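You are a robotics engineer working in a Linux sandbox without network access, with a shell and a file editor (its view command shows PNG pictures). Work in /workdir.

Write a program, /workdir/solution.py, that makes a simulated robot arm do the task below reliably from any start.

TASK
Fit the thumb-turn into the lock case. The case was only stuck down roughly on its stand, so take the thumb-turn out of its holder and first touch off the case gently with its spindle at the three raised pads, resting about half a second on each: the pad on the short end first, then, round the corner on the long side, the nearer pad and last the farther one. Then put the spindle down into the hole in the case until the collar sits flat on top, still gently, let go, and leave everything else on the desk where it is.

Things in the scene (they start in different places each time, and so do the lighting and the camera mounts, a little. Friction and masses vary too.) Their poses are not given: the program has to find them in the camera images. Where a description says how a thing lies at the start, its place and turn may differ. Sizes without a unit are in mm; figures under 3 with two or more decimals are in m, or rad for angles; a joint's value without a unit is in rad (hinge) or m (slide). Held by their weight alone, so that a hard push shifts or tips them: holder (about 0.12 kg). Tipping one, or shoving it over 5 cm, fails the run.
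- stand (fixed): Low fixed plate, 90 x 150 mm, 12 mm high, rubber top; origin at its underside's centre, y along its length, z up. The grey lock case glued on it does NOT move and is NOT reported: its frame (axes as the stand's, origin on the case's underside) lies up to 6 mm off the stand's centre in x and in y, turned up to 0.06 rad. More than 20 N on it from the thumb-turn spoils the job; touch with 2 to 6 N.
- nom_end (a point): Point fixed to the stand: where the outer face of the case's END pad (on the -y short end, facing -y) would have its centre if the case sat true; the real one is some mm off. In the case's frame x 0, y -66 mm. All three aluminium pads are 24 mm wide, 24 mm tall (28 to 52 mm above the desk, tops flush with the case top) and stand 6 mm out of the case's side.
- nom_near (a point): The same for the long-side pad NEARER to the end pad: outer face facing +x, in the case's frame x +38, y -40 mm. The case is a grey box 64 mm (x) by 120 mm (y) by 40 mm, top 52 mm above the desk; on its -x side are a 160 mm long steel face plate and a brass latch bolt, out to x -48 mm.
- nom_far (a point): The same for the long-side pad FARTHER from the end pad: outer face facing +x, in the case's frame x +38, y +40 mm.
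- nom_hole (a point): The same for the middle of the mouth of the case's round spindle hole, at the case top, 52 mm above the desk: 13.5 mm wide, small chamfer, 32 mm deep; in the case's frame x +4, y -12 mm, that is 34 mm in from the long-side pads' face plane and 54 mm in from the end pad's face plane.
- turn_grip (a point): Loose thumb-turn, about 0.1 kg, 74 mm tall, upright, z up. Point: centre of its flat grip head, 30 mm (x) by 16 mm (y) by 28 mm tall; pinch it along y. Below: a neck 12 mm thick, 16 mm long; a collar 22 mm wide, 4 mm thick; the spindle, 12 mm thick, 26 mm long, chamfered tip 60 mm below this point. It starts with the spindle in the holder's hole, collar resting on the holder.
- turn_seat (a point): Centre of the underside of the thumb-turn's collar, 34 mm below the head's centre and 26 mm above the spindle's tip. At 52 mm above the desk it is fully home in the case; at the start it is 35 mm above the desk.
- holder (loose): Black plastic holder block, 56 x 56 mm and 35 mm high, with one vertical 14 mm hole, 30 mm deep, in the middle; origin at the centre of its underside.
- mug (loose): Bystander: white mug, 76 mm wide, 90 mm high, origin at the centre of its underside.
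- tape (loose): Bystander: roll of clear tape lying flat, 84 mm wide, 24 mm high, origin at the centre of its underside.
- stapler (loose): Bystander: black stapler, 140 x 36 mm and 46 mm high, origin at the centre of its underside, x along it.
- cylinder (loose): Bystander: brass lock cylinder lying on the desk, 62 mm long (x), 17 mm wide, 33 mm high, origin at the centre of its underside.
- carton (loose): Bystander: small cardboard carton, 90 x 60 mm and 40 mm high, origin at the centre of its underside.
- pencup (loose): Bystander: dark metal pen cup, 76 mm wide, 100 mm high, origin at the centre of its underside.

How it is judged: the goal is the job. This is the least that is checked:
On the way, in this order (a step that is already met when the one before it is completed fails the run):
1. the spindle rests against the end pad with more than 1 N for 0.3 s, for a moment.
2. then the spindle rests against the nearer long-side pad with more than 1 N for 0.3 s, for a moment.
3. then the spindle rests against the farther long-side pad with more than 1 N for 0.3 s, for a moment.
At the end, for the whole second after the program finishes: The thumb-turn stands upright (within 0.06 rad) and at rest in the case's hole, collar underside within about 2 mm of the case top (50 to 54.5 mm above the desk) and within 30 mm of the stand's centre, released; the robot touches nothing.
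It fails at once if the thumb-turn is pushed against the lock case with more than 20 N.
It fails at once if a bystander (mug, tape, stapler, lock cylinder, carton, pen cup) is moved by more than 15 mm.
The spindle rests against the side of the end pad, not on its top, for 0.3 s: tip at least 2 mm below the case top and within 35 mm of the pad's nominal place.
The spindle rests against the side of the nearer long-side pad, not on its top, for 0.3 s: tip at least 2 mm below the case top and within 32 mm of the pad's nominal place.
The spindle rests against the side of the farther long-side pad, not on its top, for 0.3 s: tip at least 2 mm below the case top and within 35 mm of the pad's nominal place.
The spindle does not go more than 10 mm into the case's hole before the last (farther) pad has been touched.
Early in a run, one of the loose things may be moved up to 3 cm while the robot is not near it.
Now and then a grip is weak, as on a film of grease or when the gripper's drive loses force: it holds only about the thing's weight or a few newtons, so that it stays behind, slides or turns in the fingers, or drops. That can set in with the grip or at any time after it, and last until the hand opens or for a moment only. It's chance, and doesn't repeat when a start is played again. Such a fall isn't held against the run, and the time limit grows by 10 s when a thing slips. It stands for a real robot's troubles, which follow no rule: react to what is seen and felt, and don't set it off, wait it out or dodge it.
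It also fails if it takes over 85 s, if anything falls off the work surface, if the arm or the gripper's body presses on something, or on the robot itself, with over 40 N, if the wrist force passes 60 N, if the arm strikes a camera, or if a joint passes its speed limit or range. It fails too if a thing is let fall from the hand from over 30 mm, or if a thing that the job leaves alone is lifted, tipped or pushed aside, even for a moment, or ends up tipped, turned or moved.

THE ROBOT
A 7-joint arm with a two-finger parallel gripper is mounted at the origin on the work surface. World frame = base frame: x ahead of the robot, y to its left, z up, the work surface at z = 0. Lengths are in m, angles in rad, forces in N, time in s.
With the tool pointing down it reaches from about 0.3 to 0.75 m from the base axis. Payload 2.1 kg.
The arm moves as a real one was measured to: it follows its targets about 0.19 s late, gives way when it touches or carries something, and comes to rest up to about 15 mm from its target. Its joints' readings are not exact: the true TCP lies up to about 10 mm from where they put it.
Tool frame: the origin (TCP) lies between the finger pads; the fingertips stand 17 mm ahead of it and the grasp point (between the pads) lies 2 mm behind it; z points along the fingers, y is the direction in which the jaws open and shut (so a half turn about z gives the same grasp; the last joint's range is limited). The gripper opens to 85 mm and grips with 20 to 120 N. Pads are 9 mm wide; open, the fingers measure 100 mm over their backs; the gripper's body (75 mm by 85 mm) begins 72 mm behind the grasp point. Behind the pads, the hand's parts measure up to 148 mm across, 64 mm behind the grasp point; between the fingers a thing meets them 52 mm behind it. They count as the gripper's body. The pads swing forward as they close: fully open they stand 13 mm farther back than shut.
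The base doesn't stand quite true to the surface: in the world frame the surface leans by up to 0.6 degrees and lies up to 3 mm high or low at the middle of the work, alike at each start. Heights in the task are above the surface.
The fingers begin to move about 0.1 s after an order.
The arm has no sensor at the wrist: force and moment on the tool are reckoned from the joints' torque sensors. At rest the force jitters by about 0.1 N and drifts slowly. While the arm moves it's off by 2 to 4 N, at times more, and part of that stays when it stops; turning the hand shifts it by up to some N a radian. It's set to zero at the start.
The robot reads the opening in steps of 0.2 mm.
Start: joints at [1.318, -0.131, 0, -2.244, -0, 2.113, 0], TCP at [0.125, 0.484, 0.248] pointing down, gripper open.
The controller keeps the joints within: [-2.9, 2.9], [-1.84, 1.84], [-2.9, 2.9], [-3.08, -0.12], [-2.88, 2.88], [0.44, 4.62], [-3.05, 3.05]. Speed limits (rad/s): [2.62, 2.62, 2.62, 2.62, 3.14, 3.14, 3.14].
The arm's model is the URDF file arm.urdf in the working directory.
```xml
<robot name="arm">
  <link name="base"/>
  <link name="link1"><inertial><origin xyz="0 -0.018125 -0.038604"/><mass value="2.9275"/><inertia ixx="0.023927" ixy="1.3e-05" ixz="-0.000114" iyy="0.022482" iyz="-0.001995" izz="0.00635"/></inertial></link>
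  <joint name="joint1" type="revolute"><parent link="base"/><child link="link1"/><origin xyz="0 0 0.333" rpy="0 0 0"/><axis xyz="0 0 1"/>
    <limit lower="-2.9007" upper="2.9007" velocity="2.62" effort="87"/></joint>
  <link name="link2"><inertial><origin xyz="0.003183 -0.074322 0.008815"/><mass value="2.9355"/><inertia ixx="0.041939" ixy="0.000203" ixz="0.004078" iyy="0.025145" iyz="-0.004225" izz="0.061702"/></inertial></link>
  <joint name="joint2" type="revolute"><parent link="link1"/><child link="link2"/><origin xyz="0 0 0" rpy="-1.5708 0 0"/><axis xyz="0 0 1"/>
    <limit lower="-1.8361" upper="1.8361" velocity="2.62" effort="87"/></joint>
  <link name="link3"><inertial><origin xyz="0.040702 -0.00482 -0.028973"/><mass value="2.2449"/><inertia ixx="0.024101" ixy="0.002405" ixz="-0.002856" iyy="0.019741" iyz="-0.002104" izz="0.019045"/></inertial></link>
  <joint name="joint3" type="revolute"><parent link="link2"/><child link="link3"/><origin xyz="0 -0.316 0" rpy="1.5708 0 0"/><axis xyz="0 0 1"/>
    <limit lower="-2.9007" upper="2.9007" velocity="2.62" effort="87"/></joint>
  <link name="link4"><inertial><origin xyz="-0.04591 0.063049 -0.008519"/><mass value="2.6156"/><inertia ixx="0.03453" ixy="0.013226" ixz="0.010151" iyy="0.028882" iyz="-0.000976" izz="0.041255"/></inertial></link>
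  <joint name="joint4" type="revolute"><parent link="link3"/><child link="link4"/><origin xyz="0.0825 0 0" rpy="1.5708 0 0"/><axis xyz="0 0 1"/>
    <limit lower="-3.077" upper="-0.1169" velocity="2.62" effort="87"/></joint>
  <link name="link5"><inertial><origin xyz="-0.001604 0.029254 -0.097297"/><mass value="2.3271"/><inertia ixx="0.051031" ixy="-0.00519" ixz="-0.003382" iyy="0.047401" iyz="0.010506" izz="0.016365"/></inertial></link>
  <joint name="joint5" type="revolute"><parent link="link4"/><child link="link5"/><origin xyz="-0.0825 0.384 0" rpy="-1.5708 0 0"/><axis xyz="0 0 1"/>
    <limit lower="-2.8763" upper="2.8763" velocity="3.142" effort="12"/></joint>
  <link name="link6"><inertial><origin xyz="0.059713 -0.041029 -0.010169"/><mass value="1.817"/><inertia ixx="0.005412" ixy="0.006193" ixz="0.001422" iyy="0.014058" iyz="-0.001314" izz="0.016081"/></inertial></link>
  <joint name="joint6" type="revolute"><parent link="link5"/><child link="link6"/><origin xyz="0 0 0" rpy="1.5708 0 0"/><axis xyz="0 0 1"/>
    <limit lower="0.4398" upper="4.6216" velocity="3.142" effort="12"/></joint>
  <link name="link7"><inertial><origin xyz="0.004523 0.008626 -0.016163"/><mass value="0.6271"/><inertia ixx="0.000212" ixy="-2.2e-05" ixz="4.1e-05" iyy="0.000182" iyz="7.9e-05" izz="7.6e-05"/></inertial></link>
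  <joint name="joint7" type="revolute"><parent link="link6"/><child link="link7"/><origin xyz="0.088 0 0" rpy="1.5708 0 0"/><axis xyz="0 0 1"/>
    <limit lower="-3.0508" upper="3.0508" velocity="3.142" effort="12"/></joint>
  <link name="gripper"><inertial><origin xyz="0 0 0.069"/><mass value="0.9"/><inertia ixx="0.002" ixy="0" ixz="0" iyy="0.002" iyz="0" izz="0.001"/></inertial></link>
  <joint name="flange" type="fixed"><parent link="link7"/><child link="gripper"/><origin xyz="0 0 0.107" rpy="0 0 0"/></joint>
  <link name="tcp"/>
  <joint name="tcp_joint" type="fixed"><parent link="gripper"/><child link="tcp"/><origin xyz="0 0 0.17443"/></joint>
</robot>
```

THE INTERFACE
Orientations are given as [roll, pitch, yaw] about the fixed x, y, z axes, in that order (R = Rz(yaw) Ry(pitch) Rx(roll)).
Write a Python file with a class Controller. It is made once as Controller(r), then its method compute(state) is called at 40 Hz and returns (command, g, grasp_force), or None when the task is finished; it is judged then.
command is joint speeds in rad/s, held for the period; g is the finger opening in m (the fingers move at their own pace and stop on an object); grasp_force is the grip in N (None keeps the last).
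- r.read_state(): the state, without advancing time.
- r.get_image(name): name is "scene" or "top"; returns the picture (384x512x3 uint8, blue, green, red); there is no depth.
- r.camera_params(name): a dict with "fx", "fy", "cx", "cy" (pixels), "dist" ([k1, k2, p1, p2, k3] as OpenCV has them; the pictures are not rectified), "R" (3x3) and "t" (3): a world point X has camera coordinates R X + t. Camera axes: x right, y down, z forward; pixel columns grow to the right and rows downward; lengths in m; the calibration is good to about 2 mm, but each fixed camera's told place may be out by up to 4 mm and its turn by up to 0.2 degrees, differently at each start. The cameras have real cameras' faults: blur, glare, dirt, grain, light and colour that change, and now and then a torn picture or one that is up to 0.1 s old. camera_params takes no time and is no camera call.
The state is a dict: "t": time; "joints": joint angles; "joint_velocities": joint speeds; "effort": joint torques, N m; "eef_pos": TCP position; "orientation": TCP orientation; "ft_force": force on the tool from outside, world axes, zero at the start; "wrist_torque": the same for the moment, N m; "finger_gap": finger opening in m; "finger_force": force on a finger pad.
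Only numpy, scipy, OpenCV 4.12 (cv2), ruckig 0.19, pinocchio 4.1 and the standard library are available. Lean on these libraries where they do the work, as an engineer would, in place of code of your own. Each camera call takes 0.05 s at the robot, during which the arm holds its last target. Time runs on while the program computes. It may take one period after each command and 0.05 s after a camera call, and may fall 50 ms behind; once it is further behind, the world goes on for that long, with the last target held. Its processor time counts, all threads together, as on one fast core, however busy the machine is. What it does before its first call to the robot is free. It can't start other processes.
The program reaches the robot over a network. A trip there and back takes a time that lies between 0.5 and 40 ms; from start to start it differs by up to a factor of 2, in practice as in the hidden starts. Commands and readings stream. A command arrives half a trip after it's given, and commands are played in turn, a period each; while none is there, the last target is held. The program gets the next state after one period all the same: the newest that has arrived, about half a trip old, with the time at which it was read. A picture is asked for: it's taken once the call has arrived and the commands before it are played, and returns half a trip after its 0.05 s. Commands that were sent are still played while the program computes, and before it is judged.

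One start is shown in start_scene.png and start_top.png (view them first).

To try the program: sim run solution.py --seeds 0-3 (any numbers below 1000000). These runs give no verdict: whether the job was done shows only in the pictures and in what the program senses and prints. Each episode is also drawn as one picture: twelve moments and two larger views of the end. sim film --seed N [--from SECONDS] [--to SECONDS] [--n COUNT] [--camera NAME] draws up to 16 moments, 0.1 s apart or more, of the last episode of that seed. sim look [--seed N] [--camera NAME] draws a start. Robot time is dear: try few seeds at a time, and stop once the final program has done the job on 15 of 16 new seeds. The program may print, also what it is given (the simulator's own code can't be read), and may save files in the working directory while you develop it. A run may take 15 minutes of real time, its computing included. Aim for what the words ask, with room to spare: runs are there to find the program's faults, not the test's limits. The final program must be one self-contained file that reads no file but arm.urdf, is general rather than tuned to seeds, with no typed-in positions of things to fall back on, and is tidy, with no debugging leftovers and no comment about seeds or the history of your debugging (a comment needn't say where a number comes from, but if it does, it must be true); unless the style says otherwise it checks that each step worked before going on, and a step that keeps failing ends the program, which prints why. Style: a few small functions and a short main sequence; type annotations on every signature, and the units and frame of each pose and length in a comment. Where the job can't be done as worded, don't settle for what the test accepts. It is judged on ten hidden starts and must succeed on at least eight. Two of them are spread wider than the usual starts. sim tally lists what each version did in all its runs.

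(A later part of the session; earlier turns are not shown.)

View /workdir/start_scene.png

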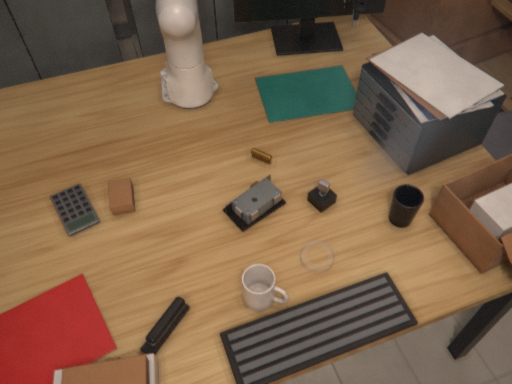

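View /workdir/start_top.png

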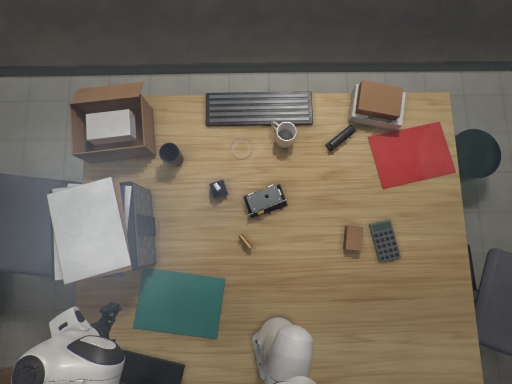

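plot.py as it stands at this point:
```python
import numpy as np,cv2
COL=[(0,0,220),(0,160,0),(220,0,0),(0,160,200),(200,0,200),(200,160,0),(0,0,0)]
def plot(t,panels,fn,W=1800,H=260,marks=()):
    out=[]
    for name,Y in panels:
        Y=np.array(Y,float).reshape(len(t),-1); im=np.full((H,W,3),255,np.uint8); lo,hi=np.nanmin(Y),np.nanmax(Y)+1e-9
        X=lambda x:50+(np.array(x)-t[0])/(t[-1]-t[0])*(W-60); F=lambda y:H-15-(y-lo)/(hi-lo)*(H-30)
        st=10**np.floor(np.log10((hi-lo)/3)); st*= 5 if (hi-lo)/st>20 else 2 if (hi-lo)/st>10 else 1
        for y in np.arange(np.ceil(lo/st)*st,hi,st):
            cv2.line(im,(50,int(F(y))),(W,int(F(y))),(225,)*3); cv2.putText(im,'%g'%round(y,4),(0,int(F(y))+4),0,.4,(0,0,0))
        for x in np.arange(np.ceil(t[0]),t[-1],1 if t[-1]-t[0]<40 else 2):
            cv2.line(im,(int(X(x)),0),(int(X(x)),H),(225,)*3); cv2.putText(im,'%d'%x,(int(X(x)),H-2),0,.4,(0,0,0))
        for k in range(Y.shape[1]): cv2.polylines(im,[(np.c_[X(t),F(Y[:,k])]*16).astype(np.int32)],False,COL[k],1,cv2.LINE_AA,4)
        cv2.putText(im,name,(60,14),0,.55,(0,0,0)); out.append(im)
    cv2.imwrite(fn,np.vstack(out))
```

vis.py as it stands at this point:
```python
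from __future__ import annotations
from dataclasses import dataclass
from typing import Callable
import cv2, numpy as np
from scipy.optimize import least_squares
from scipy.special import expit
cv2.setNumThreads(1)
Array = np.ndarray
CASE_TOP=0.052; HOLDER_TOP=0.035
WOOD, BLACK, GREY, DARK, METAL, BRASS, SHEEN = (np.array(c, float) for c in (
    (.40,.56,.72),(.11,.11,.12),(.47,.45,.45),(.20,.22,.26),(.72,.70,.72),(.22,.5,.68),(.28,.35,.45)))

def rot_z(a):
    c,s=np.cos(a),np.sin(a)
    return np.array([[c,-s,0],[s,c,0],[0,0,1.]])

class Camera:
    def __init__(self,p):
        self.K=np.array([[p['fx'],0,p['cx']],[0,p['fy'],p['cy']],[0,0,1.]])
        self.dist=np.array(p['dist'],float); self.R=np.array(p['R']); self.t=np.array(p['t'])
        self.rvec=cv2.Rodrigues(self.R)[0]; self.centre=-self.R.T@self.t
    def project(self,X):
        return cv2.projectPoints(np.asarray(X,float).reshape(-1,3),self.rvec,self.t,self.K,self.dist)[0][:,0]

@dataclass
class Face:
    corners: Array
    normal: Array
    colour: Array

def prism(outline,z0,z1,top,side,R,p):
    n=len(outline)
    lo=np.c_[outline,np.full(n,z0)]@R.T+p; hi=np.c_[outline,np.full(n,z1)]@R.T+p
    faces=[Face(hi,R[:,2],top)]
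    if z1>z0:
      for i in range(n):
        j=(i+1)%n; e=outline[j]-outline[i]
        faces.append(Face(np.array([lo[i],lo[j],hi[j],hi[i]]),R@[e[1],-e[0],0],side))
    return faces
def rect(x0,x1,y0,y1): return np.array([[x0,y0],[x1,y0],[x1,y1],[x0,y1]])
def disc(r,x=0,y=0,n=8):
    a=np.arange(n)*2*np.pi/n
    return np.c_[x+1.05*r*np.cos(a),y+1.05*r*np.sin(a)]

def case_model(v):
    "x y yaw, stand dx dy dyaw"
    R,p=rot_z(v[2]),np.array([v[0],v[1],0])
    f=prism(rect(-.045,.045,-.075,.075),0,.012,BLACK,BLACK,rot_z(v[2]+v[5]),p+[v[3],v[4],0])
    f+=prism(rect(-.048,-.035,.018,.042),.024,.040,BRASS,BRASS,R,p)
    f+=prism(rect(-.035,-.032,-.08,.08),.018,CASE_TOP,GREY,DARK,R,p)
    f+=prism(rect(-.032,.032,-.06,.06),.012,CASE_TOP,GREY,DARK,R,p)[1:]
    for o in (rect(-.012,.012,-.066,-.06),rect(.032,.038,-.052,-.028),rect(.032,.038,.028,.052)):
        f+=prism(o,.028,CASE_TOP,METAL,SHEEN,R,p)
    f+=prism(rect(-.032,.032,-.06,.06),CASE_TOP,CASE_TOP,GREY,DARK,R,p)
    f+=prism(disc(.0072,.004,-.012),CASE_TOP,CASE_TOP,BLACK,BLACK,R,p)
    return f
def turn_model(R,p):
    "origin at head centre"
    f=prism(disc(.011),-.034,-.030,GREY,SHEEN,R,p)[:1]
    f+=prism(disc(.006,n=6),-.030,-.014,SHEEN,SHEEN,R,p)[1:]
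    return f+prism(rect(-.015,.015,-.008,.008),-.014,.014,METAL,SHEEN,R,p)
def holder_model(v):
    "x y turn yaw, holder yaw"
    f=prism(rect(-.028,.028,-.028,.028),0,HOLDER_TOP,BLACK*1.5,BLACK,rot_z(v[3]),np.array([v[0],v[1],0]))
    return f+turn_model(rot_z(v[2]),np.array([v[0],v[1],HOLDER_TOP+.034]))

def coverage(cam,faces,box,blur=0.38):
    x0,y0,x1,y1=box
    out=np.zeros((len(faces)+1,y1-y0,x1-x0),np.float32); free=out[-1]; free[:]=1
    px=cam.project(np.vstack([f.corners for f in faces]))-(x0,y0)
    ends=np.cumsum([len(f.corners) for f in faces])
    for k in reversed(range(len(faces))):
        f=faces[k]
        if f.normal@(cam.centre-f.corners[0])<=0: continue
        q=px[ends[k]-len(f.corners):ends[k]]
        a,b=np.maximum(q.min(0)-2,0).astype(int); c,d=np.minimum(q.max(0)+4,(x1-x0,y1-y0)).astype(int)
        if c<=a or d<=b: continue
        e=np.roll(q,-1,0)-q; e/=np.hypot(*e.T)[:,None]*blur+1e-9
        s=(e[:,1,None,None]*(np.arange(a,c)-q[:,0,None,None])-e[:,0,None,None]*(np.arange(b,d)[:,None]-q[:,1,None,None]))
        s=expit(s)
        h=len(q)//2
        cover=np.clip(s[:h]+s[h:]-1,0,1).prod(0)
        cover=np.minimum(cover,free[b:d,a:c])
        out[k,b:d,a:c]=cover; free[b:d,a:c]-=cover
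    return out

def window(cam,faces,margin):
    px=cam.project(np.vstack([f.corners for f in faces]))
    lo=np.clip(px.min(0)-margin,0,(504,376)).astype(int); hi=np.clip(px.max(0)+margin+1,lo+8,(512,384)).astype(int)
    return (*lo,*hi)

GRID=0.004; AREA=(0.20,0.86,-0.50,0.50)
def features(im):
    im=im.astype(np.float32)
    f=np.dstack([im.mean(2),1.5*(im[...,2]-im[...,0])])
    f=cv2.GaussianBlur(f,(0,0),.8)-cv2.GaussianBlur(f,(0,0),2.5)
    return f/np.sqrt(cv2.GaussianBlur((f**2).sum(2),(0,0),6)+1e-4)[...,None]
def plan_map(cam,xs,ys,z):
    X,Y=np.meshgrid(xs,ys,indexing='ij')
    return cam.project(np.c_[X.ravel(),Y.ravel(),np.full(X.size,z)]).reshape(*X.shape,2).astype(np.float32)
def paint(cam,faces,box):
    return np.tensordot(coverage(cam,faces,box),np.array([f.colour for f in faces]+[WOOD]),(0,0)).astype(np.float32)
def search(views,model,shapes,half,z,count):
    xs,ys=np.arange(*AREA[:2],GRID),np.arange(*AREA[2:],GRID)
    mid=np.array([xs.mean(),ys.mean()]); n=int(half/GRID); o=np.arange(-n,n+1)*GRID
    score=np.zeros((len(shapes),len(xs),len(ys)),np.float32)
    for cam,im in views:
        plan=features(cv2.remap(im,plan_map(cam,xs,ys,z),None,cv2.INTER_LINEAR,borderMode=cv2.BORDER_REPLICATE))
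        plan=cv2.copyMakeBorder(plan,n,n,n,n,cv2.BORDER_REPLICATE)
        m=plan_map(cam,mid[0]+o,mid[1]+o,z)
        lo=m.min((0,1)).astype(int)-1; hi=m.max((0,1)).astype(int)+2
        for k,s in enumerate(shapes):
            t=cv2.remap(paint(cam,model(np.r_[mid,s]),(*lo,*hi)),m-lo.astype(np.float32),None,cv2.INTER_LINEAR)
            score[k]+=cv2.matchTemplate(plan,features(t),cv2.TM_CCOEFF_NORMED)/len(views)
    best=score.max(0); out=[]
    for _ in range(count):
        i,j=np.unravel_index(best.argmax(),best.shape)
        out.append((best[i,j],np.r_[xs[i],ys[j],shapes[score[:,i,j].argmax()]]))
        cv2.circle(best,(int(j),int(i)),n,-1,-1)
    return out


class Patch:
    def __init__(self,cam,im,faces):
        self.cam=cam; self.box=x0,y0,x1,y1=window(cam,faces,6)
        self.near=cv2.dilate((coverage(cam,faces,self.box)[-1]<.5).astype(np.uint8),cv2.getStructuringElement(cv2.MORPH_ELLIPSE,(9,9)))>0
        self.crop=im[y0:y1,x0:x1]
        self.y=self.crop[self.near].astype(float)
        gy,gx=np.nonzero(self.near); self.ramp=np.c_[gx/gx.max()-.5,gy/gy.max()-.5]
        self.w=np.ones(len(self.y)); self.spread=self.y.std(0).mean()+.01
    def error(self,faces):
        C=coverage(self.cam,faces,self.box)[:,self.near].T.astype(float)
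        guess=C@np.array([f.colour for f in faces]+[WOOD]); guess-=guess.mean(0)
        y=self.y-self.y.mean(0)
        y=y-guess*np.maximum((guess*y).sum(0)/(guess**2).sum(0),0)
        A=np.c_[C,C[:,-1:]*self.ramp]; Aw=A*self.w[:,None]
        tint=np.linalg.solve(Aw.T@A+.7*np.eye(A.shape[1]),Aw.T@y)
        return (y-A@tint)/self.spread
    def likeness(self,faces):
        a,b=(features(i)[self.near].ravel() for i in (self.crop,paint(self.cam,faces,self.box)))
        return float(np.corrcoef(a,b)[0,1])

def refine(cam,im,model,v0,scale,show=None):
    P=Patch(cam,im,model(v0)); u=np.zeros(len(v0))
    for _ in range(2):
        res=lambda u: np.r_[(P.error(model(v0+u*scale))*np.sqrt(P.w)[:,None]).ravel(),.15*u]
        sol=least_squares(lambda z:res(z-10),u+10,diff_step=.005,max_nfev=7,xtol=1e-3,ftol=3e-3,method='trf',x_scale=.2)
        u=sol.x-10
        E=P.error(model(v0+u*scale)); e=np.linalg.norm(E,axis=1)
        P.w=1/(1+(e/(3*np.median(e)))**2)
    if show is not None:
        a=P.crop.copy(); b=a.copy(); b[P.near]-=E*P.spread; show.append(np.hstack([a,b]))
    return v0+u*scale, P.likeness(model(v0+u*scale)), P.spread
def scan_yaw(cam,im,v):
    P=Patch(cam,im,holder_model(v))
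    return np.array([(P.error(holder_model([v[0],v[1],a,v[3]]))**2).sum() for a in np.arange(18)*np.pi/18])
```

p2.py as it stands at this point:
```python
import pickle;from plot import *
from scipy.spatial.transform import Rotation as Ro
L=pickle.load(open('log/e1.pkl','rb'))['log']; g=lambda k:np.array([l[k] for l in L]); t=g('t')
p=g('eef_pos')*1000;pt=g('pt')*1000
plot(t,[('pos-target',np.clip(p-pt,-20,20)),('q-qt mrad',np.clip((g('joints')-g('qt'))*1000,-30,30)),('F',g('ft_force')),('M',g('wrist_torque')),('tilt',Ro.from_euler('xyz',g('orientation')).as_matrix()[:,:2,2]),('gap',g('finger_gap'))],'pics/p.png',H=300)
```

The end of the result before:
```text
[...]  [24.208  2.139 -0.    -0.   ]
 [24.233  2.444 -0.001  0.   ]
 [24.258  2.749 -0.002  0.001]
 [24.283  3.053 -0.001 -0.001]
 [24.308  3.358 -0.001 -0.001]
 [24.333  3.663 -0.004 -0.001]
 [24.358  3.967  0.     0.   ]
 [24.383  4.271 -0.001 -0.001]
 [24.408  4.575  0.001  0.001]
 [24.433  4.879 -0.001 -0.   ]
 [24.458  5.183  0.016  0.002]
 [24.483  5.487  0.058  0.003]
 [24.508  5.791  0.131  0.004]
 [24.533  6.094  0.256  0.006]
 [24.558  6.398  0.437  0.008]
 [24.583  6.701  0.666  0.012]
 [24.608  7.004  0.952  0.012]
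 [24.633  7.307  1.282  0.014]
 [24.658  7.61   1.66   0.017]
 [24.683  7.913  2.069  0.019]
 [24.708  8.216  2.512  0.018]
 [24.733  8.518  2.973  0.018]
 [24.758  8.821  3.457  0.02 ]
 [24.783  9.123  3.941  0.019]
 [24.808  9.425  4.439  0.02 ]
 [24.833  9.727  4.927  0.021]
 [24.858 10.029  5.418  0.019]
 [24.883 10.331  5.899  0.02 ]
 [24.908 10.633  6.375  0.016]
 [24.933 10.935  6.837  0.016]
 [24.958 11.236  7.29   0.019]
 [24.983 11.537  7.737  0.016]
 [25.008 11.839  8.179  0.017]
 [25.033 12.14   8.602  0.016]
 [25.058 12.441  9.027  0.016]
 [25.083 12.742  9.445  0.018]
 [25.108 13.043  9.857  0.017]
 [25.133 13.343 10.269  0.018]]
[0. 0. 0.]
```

```bash
cd /workdir; cat > p3.py <<'E'
import pickle,numpy as np,cv2
from vis import *
from scipy.spatial.transform import Rotation as Ro
d=pickle.load(open('log/e1.pkl','rb'))
c=Camera(d['cams']['scene']); ims=[];h=22;S=600
for k in (2,3,4,6,7,9):
    p=d['pics'][k];st=p['st'];R=Ro.from_euler('xyz',st['orientation']).as_matrix()
    u,v=c.project(st['eef_pos'])[0]; M=np.array([[1,0,-u+h],[0,1,-v+h*1.2]])*S/(2*h)
    im=cv2.warpAffine(np.mean(p['scene'],0).astype(np.uint8),M,(S,S),flags=cv2.INTER_CUBIC); im=(255*(im/255)**.7).astype(np.uint8)
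    g=st['finger_gap']/2; tip=.017-.013*(g/.0425)**2
    for s in(-1,1):
        for f in prism(rect(-.0045,.0045,*sorted((s*g,s*(g+.0075)))),tip-.038,tip,0,0,R,st['eef_pos']):
            cv2.polylines(im,[(c.project(f.corners)@M[:,:2].T+M[:,2]).astype(np.int32)],True,(0,255,0),1)
    ims.append(im)
cv2.imwrite('pics/e1.png',np.vstack([np.hstack(ims[:3]),np.hstack(ims[3:])]))
E
python p3.py
```

View /workdir/pics/e1.png

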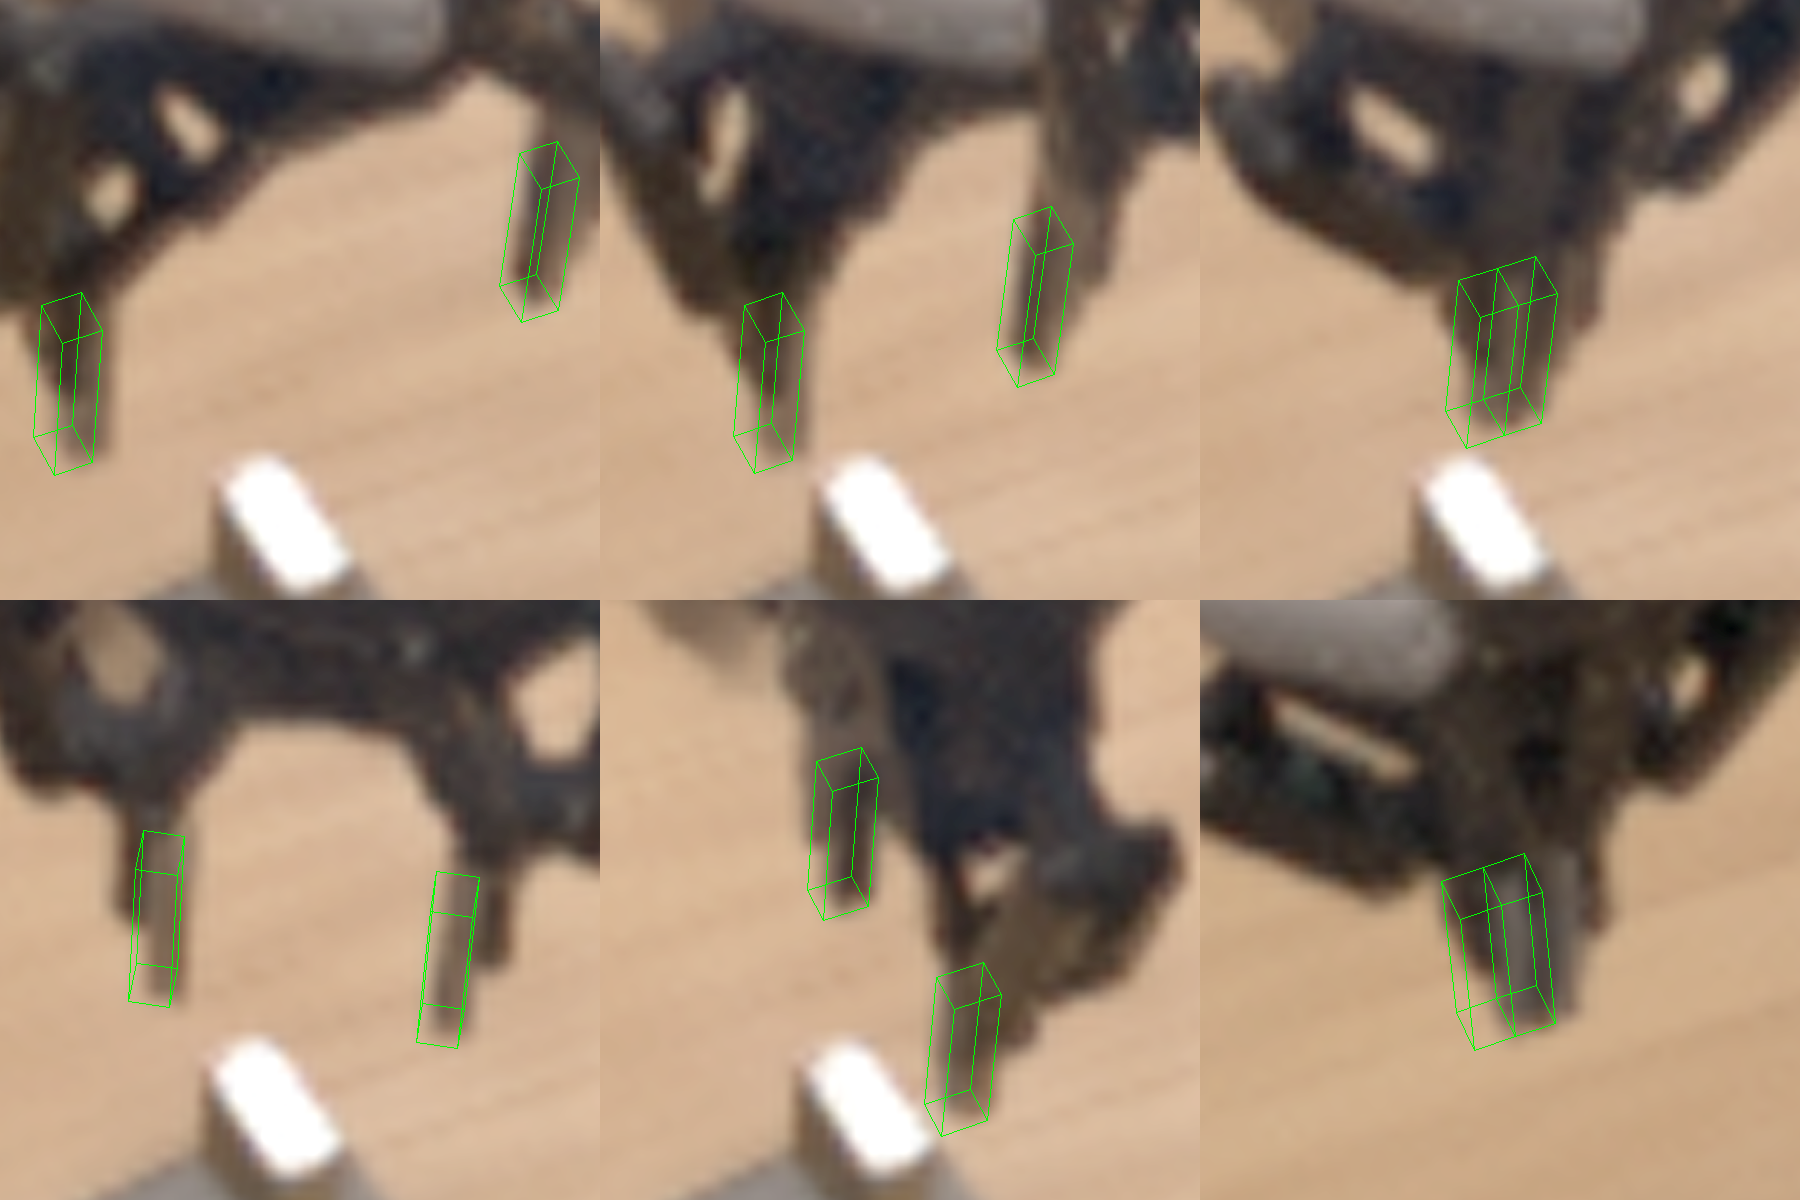

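```bash
cd /workdir; cat > arm_part.py <<'E'
# ---------------------------------------------------------------- arm

DT = 0.025                      # s, control period
DELAY = 4                       # periods from a command to its first effect in a reading
# The arm behaves as joint springs plus a spring at the flange, with dry friction in the joints.
# These figures were fitted to its logged motion.
JOINT_SPRING = np.diag([40., 30, 50, 25, 35, 25, 10])              # N m/rad
JOINT_DAMPER = np.diag([5., 6, 5.5, 5.5, 3.3, 2.1, 1])             # N m s/rad
FLANGE_SPRING = np.diag([400., 400, 400, 15, 15, 15])              # N/m, N m/rad
FLANGE_DAMPER = np.diag([33., 33, 33, 2, 2, 2])                    # N s/m, N m s/rad
FRICTION = np.array([.82, 1.07, .8, .72, .78, .74, .31])           # N m
TORQUE_BIAS = np.array([-.2, -.87, -.04, .46, .03, -.11, -.04])    # N m
MAX_COMMAND = 2.0               # rad/s


class Arm:
    """Makes the measured TCP pose follow a reference pose (world frame, m) in spite of friction."""

    def __init__(self) -> None:
        self.model = pin.buildModelFromUrdf("arm.urdf")
        self.data = self.model.createData()
        self.tcp, self.flange = self.model.getFrameId("tcp"), self.model.getFrameId("gripper")
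        self.opening, self.grip = 0.085, 20.0       # m, N
        self.forces: deque[Array] = deque(maxlen=40)  # N, world frame, the last second's readings

    def start(self, state: State) -> None:
        """Take the present joint angles as the first reference."""
        self.sense(state)
        self.target = np.array(state["joints"])     # rad, what the speed commands add up to
        self.refs = deque([self.target] * (DELAY + 2), maxlen=DELAY + 2)
        self.trim = np.zeros(7)                     # N m, integral action
        self.ref = self.pose

    def sense(self, state: State) -> None:
        """Store a new reading."""
        self.state = state
        self.pose = self.forward(np.array(state["joints"]))
        self.forces.append(np.array(state["ft_force"]))

    def force(self, periods: int) -> Array:
        """Mean force on the tool (N, world frame) over the last readings."""
        return np.mean(list(self.forces)[-periods:], axis=0)

    def forward(self, q: Array) -> pin.SE3:
        """TCP pose (world frame, m) at joint angles q."""
        pin.framesForwardKinematics(self.model, self.data, q)
        return self.data.oMf[self.tcp].copy()

    def jacobian(self, q: Array, frame: int) -> Array:
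        """Jacobian of a frame, in world axes."""
        return pin.computeFrameJacobian(self.model, self.data, q, frame, pin.LOCAL_WORLD_ALIGNED)

    def inverse(self, pose: pin.SE3) -> Array:
        """Joint angles for a TCP pose near the last reference; joint 3 stays put."""
        q, used = self.refs[-1].copy(), [0, 1, 3, 4, 5, 6]
        for _ in range(2):
            now = self.forward(q)
            error = np.r_[pose.translation - now.translation, pin.log3(pose.rotation @ now.rotation.T)]
            q[used] += np.linalg.solve(self.jacobian(q, self.tcp)[:, used], error)
        return np.clip(q, self.model.lowerPositionLimit + 0.08, self.model.upperPositionLimit - 0.08)

    def track(self, pose: pin.SE3, free: bool = True) -> Command:
        """One period's command. With free=False the arm is a plain spring, fit for contact."""
        q = self.inverse(pose)
        self.ref = pose
        self.refs.append(q)
        speed = (q - self.refs[-2]) / DT
        acceleration = (q - 2 * self.refs[-2] + self.refs[-3]) / DT**2
        error = self.refs[-1 - DELAY] - self.state["joints"]
        jacobian = self.jacobian(q, self.flange)
        spring = JOINT_SPRING + jacobian.T @ FLANGE_SPRING @ jacobian
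        damper = JOINT_DAMPER + jacobian.T @ FLANGE_DAMPER @ jacobian
        if free:
            self.trim += DT * (KI * spring @ np.clip(error, -0.002, 0.002))
            self.trim = np.clip(self.trim, -0.5 * FRICTION, 0.5 * FRICTION)
        slide = np.clip((speed + LAM * error) / V0, -1, 1)
        torque = (damper @ speed + TORQUE_BIAS + self.trim + FC * FRICTION * slide
                  + pin.crba(self.model, self.data, q) @ np.clip(acceleration, -AM, AM))
        command = (q + np.linalg.solve(spring, torque) - self.target) / DT
        command /= max(1.0, np.abs(command).max() / MAX_COMMAND)
        self.target = self.target + command * DT
        return command, self.opening, self.grip
E
cat > lsim.py <<'E'
from __future__ import annotations
import numpy as np,pinocchio as pin,sys
from collections import deque
from plot import plot
from vis import rot_z
exec(compile('from __future__ import annotations\n'+open('arm_part.py').read(),'a','exec'))
def run(P,fs,delay,seed,show=False):
    globals().update(P); rng=np.random.default_rng(seed)
    a=Arm(); m=a.model; d=m.createData(); q=np.array([-.1,.35,0,-2.1,0,2.45,0.]); v=np.zeros(7)
    fr=FRICTION*fs*rng.uniform(.92,1.08,7); b=TORQUE_BIAS+rng.normal(0,.05,7)
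    st=lambda:dict(joints=q.copy(),ft_force=np.zeros(3)); a.start(st()); T0=a.ref.copy(); qts=deque([q.copy()]*(delay+1),maxlen=delay+1)
    path=[];p=T0.translation.copy();rest=[]
    for dd,T,lin in(([0,.1,.03],1.2,0),([0,0,-.04],.9,0),([0,.012,0],1,1),([0,-.012,0],.5,0),([.05,.04,0],1,0),([-.012,0,0],1,1),([.01,0,.02],.6,0),([-.04,-.05,0],1,0),([0,0,-.03],2,1)):
        n=int(T/DT)
        for i in range(1,n+1):
            u=i/n;u=u if lin else u**3*(10-15*u+6*u*u);path.append(p+u*np.array(dd))
        p=p+dd;path+=[p]*24;rest.append(len(path)-1)
    E=[];lam=np.zeros(7);h=DT/5
    for k,p in enumerate(path):
        a.sense(st());a.track(pin.SE3(T0.rotation,p));qts.append(a.target.copy())
        E.append(np.r_[a.pose.act(np.array([0,0,.06]))-T0.rotation[:,2]*.06-path[max(k-4,0)],pin.log3(a.pose.rotation@T0.rotation.T)]*1e3)
        J=a.jacobian(q,a.flange);K=JOINT_SPRING+J.T@FLANGE_SPRING@J;D=np.diag([4,6,5,5,3,2,1.])+J.T@FLANGE_DAMPER@J
        M=pin.crba(m,d,q)+.1*np.eye(7);Mi=np.linalg.inv(M+h*D)
        for s in range(5):
            qt=qts[0]+(qts[1]-qts[0])*(s+1)/5
            vf=Mi@(M@v+h*(K@(qt-q)-b)); w=vf+h*Mi@lam
            for it in range(6):
                for j in range(7):
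                    n=min(max(lam[j]-w[j]/(h*Mi[j,j]),-fr[j]),fr[j]);w+=h*Mi[:,j]*(n-lam[j]);lam[j]=n
            v=w;q=q+h*v
    E=np.array(E)
    if show: plot(np.arange(len(E))*DT,[('pos',E[:,:3]),('rot',E[:,3:])],'pics/p.png')
    r=np.linalg.norm(E[rest,:3],axis=1)
    return r.mean(),r.max(),np.sqrt((E[:,:3]**2).sum(1).mean())
np.set_printoptions(precision=2,suppress=True)
from multiprocessing import Pool
def ev(P): return P,[np.array(run(P,fs,dl,i)) for i,(fs,dl) in enumerate(((1,4),(.8,4),(1.2,3),(1,5)))]
if __name__=='__main__':
    Ps=[dict(KI=ki,LAM=l,V0=v0,FC=fc,AM=3) for ki in(0,2) for l,v0 in((2,.004),(4,.004),(2,.008)) for fc in(.75,.9,1)]
    for P,r in Pool(4).map(ev,Ps): print(P,*r)
E
OMP_NUM_THREADS=1 python lsim.py
```

```text
{'KI': 0, 'LAM': 2, 'V0': 0.004, 'FC': 0.75, 'AM': 3} [1.18 2.39 1.52] [0.56 0.81 0.84] [1.95 2.84 2.32] [0.81 1.17 1.61]
{'KI': 0, 'LAM': 2, 'V0': 0.004, 'FC': 0.9, 'AM': 3} [0.87 1.49 1.15] [0.53 1.11 0.98] [1.32 1.86 1.85] [0.6  0.97 1.23]
{'KI': 0, 'LAM': 2, 'V0': 0.004, 'FC': 1, 'AM': 3} [0.87 1.32 1.19] [0.86 1.54 1.36] [0.96 1.27 1.7 ] [0.44 0.91 1.09]
{'KI': 0, 'LAM': 4, 'V0': 0.004, 'FC': 0.75, 'AM': 3} [1.13 2.22 1.49] [0.35 0.53 0.73] [1.95 2.83 2.32] [0.81 1.16 1.61]
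{'KI': 0, 'LAM': 4, 'V0': 0.004, 'FC': 0.9, 'AM': 3} [0.8  1.47 1.11] [0.45 0.86 0.94] [1.32 1.85 1.86] [0.44 0.67 1.17]
{'KI': 0, 'LAM': 4, 'V0': 0.004, 'FC': 1, 'AM': 3} [0.81 1.23 1.12] [0.84 1.31 1.31] [0.85 1.13 1.67] [0.33 0.51 1.04]
{'KI': 0, 'LAM': 2, 'V0': 0.008, 'FC': 0.75, 'AM': 3} [1.21 2.41 1.55] [0.76 1.22 0.95] [1.96 2.84 2.31] [0.85 1.22 1.63]
{'KI': 0, 'LAM': 2, 'V0': 0.008, 'FC': 0.9, 'AM': 3} [1.02 1.48 1.23] [0.92 1.66 1.21] [1.33 1.89 1.85] [0.89 1.2  1.34]
{'KI': 0, 'LAM': 2, 'V0': 0.008, 'FC': 1, 'AM': 3} [1.02 1.47 1.29] [0.93 1.7  1.43] [1.03 1.43 1.73] [0.96 1.45 1.29]
{'KI': 2, 'LAM': 2, 'V0': 0.004, 'FC': 0.75, 'AM': 3} [1.08 1.59 1.42] [0.55 0.74 0.97] [2.18 4.13 2.65] [1.16 1.96 1.81]
{'KI': 2, 'LAM': 2, 'V0': 0.004, 'FC': 0.9, 'AM': 3} [0.63 1.06 1.29] [0.45 1.06 0.97] [1.24 2.28 1.93] [0.78 1.38 1.52]
{'KI': 2, 'LAM': 2, 'V0': 0.004, 'FC': 1, 'AM': 3} [0.66 0.99 1.13] [0.62 1.15 1.21] [1.   1.67 1.81] [0.42 0.71 1.25]
{'KI': 2, 'LAM': 4, 'V0': 0.004, 'FC': 0.75, 'AM': 3} [1.08 1.89 1.48] [0.35 0.54 0.82] [2.13 4.13 2.63] [0.82 1.86 1.66]
{'KI': 2, 'LAM': 4, 'V0': 0.004, 'FC': 0.9, 'AM': 3} [0.27 0.41 1.02] [0.55 0.85 0.98] [1.22 2.09 1.87] [0.55 1.31 1.33]
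{'KI': 2, 'LAM': 4, 'V0': 0.004, 'FC': 1, 'AM': 3} [0.38 0.54 0.93] [0.74 1.54 1.27] [0.85 1.41 1.75] [0.41 0.6  1.22]
{'KI': 2, 'LAM': 2, 'V0': 0.008, 'FC': 0.75, 'AM': 3} [1.07 1.6  1.37] [0.88 1.54 1.33] [2.39 4.08 2.77] [1.32 2.03 1.84]
{'KI': 2, 'LAM': 2, 'V0': 0.008, 'FC': 0.9, 'AM': 3} [1.05 1.67 1.43] [0.53 0.94 1.11] [1.45 2.2  1.92] [1.43 2.2  1.91]
{'KI': 2, 'LAM': 2, 'V0': 0.008, 'FC': 1, 'AM': 3} [0.88 1.03 1.24] [0.61 0.97 1.32] [1.38 2.25 2.02] [0.79 1.1  1.44]
```

```bash
cd /workdir; python - <<'E'
s=open('arm_part.py').read()
s=s.replace('''        if free:
            self.trim += DT * (KI * spring @ np.clip(error, -0.002, 0.002))
            self.trim = np.clip(self.trim, -0.5 * FRICTION, 0.5 * FRICTION)
        slide = np.clip((speed + LAM * error) / V0, -1, 1)
        torque = (damper @ speed + TORQUE_BIAS + self.trim + FC * FRICTION * slide
''','''        slide = np.clip((speed + LAM * error) / V0, -1, 1)
        pull = spring @ error * free
        if np.abs(speed).max() < 0.3:
            rate = DT * np.clip(pull, -0.25 * FRICTION, 0.25 * FRICTION)
            self.trim = np.clip(self.trim + KI * rate, -0.5 * FRICTION, 0.5 * FRICTION)
            self.friction = np.clip(self.friction + KA * rate * slide, 0.6 * FRICTION, 1.4 * FRICTION)
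        torque = (damper @ speed + TORQUE_BIAS + self.trim + self.friction * slide + KP * pull
''').replace("        self.ref = self.pose","        self.friction = FC * FRICTION\n        self.ref = self.pose")
open('arm_part.py','w').write(s)
s=open('lsim.py').read()
s=s.replace("dict(KI=ki,LAM=l,V0=v0,FC=fc,AM=3) for ki in(0,2) for l,v0 in((2,.004),(4,.004),(2,.008)) for fc in(.75,.9,1)","dict(KI=ki,KA=ka,KP=kp,LAM=l,V0=v0,FC=.95,AM=3) for ki,ka in((0,0),(.7,0),(.7,1),(1.5,2)) for l,v0 in((4,.004),(5,.003)) for kp in(0,.5,1)")
open('lsim.py','w').write(s)
E
OMP_NUM_THREADS=1 python lsim.py
```

```text
{'KI': 0, 'KA': 0, 'KP': 0, 'LAM': 4, 'V0': 0.004, 'FC': 0.95, 'AM': 3} [0.76 1.27 1.1 ] [0.54 0.98 1.12] [1.11 1.41 1.75] [0.32 0.53 1.07]
{'KI': 0, 'KA': 0, 'KP': 0.5, 'LAM': 4, 'V0': 0.004, 'FC': 0.95, 'AM': 3} [0.61 0.99 0.85] [0.91 1.3  0.97] [0.81 1.34 1.29] [0.36 0.78 0.98]
{'KI': 0, 'KA': 0, 'KP': 1, 'LAM': 4, 'V0': 0.004, 'FC': 0.95, 'AM': 3} [0.54 1.21 0.72] [1.44 2.35 1.18] [0.6  0.98 1.  ] [0.88 1.97 1.27]
{'KI': 0, 'KA': 0, 'KP': 0, 'LAM': 5, 'V0': 0.003, 'FC': 0.95, 'AM': 3} [0.75 1.27 1.09] [0.69 1.09 1.11] [1.08 1.4  1.74] [0.26 0.42 1.07]
{'KI': 0, 'KA': 0, 'KP': 0.5, 'LAM': 5, 'V0': 0.003, 'FC': 0.95, 'AM': 3} [0.58 0.99 0.84] [0.94 1.52 0.97] [0.75 1.34 1.27] [0.26 0.36 0.96]
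{'KI': 0, 'KA': 0, 'KP': 1, 'LAM': 5, 'V0': 0.003, 'FC': 0.95, 'AM': 3} [0.49 1.2  0.71] [1.44 2.8  1.36] [0.55 0.92 0.98] [0.95 2.06 1.19]
{'KI': 0.7, 'KA': 0, 'KP': 0, 'LAM': 4, 'V0': 0.004, 'FC': 0.95, 'AM': 3} [0.48 0.76 0.88] [0.57 0.83 1.1 ] [1.09 2.43 1.91] [0.35 0.61 1.1 ]
{'KI': 0.7, 'KA': 0, 'KP': 0.5, 'LAM': 4, 'V0': 0.004, 'FC': 0.95, 'AM': 3} [0.44 0.63 0.73] [1.05 1.41 0.97] [0.71 1.13 1.31] [0.26 0.46 0.98]
{'KI': 0.7, 'KA': 0, 'KP': 1, 'LAM': 4, 'V0': 0.004, 'FC': 0.95, 'AM': 3} [0.46 1.04 0.69] [1.58 2.63 1.27] [0.52 0.74 1.01] [1.13 2.35 1.45]
{'KI': 0.7, 'KA': 0, 'KP': 0, 'LAM': 5, 'V0': 0.003, 'FC': 0.95, 'AM': 3} [0.46 0.74 0.86] [0.66 1.14 1.09] [1.07 2.35 1.9 ] [0.3  0.48 1.09]
{'KI': 0.7, 'KA': 0, 'KP': 0.5, 'LAM': 5, 'V0': 0.003, 'FC': 0.95, 'AM': 3} [0.35 0.63 0.72] [1.05 1.4  0.95] [0.64 1.07 1.29] [0.27 0.43 0.99]
{'KI': 0.7, 'KA': 0, 'KP': 1, 'LAM': 5, 'V0': 0.003, 'FC': 0.95, 'AM': 3} [0.44 1.09 0.68] [1.45 3.01 1.43] [0.48 0.78 0.99] [0.97 2.31 1.2 ]
{'KI': 0.7, 'KA': 1, 'KP': 0, 'LAM': 4, 'V0': 0.004, 'FC': 0.95, 'AM': 3} [0.3  0.45 0.91] [0.75 1.44 1.25] [0.41 0.94 1.45] [1.31 2.09 1.78]
{'KI': 0.7, 'KA': 1, 'KP': 0.5, 'LAM': 4, 'V0': 0.004, 'FC': 0.95, 'AM': 3} [0.38 0.71 0.79] [1.16 2.71 1.29] [0.44 0.73 1.06] [2.31 3.54 2.3 ]
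{'KI': 0.7, 'KA': 1, 'KP': 1, 'LAM': 4, 'V0': 0.004, 'FC': 0.95, 'AM': 3} [1.14 3.08 1.45] [4.16 8.98 4.67] [0.39 0.58 0.83] [17.83 59.85 31.36]
{'KI': 0.7, 'KA': 1, 'KP': 0, 'LAM': 5, 'V0': 0.003, 'FC': 0.95, 'AM': 3} [0.29 0.9  0.91] [1.06 2.26 1.65] [0.32 0.9  1.41] [1.84 3.13 1.99]
{'KI': 0.7, 'KA': 1, 'KP': 0.5, 'LAM': 5, 'V0': 0.003, 'FC': 0.95, 'AM': 3} [0.54 1.38 0.86] [2.14 4.6  2.27] [0.34 0.68 1.02] [2.5  3.82 2.4 ]
{'KI': 0.7, 'KA': 1, 'KP': 1, 'LAM': 5, 'V0': 0.003, 'FC': 0.95, 'AM': 3} [1.72 5.08 2.03] [4.43 7.97 5.66] [0.3  0.51 0.8 ] [21.06 70.68 35.39]
{'KI': 1.5, 'KA': 2, 'KP': 0, 'LAM': 4, 'V0': 0.004, 'FC': 0.95, 'AM': 3} [0.56 0.92 1.19] [0.93 2.25 1.58] [0.5  1.36 1.43] [1.91 2.56 2.15]
{'KI': 1.5, 'KA': 2, 'KP': 0.5, 'LAM': 4, 'V0': 0.004, 'FC': 0.95, 'AM': 3} [0.75 1.52 1.04] [0.96 2.08 1.58] [0.35 0.66 1.05] [2.78 4.02 2.53]
{'KI': 1.5, 'KA': 2, 'KP': 1, 'LAM': 4, 'V0': 0.004, 'FC': 0.95, 'AM': 3} [2.26 4.87 2.52] [2.72 8.17 4.14] [0.31 0.46 0.83] [24.7  56.76 38.53]
{'KI': 1.5, 'KA': 2, 'KP': 0, 'LAM': 5, 'V0': 0.003, 'FC': 0.95, 'AM': 3} [0.45 0.85 1.17] [0.97 2.12 1.64] [0.51 1.32 1.4 ] [1.76 3.13 2.18]
{'KI': 1.5, 'KA': 2, 'KP': 0.5, 'LAM': 5, 'V0': 0.003, 'FC': 0.95, 'AM': 3} [0.84 1.96 1.18] [0.99 2.32 1.4 ] [0.27 0.66 1.01] [2.89 4.75 2.77]
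{'KI': 1.5, 'KA': 2, 'KP': 1, 'LAM': 5, 'V0': 0.003, 'FC': 0.95, 'AM': 3} [2.29 6.66 3.19] [1.95 4.8  3.19] [0.23 0.42 0.8 ] [26.03 64.31 40.73]
```

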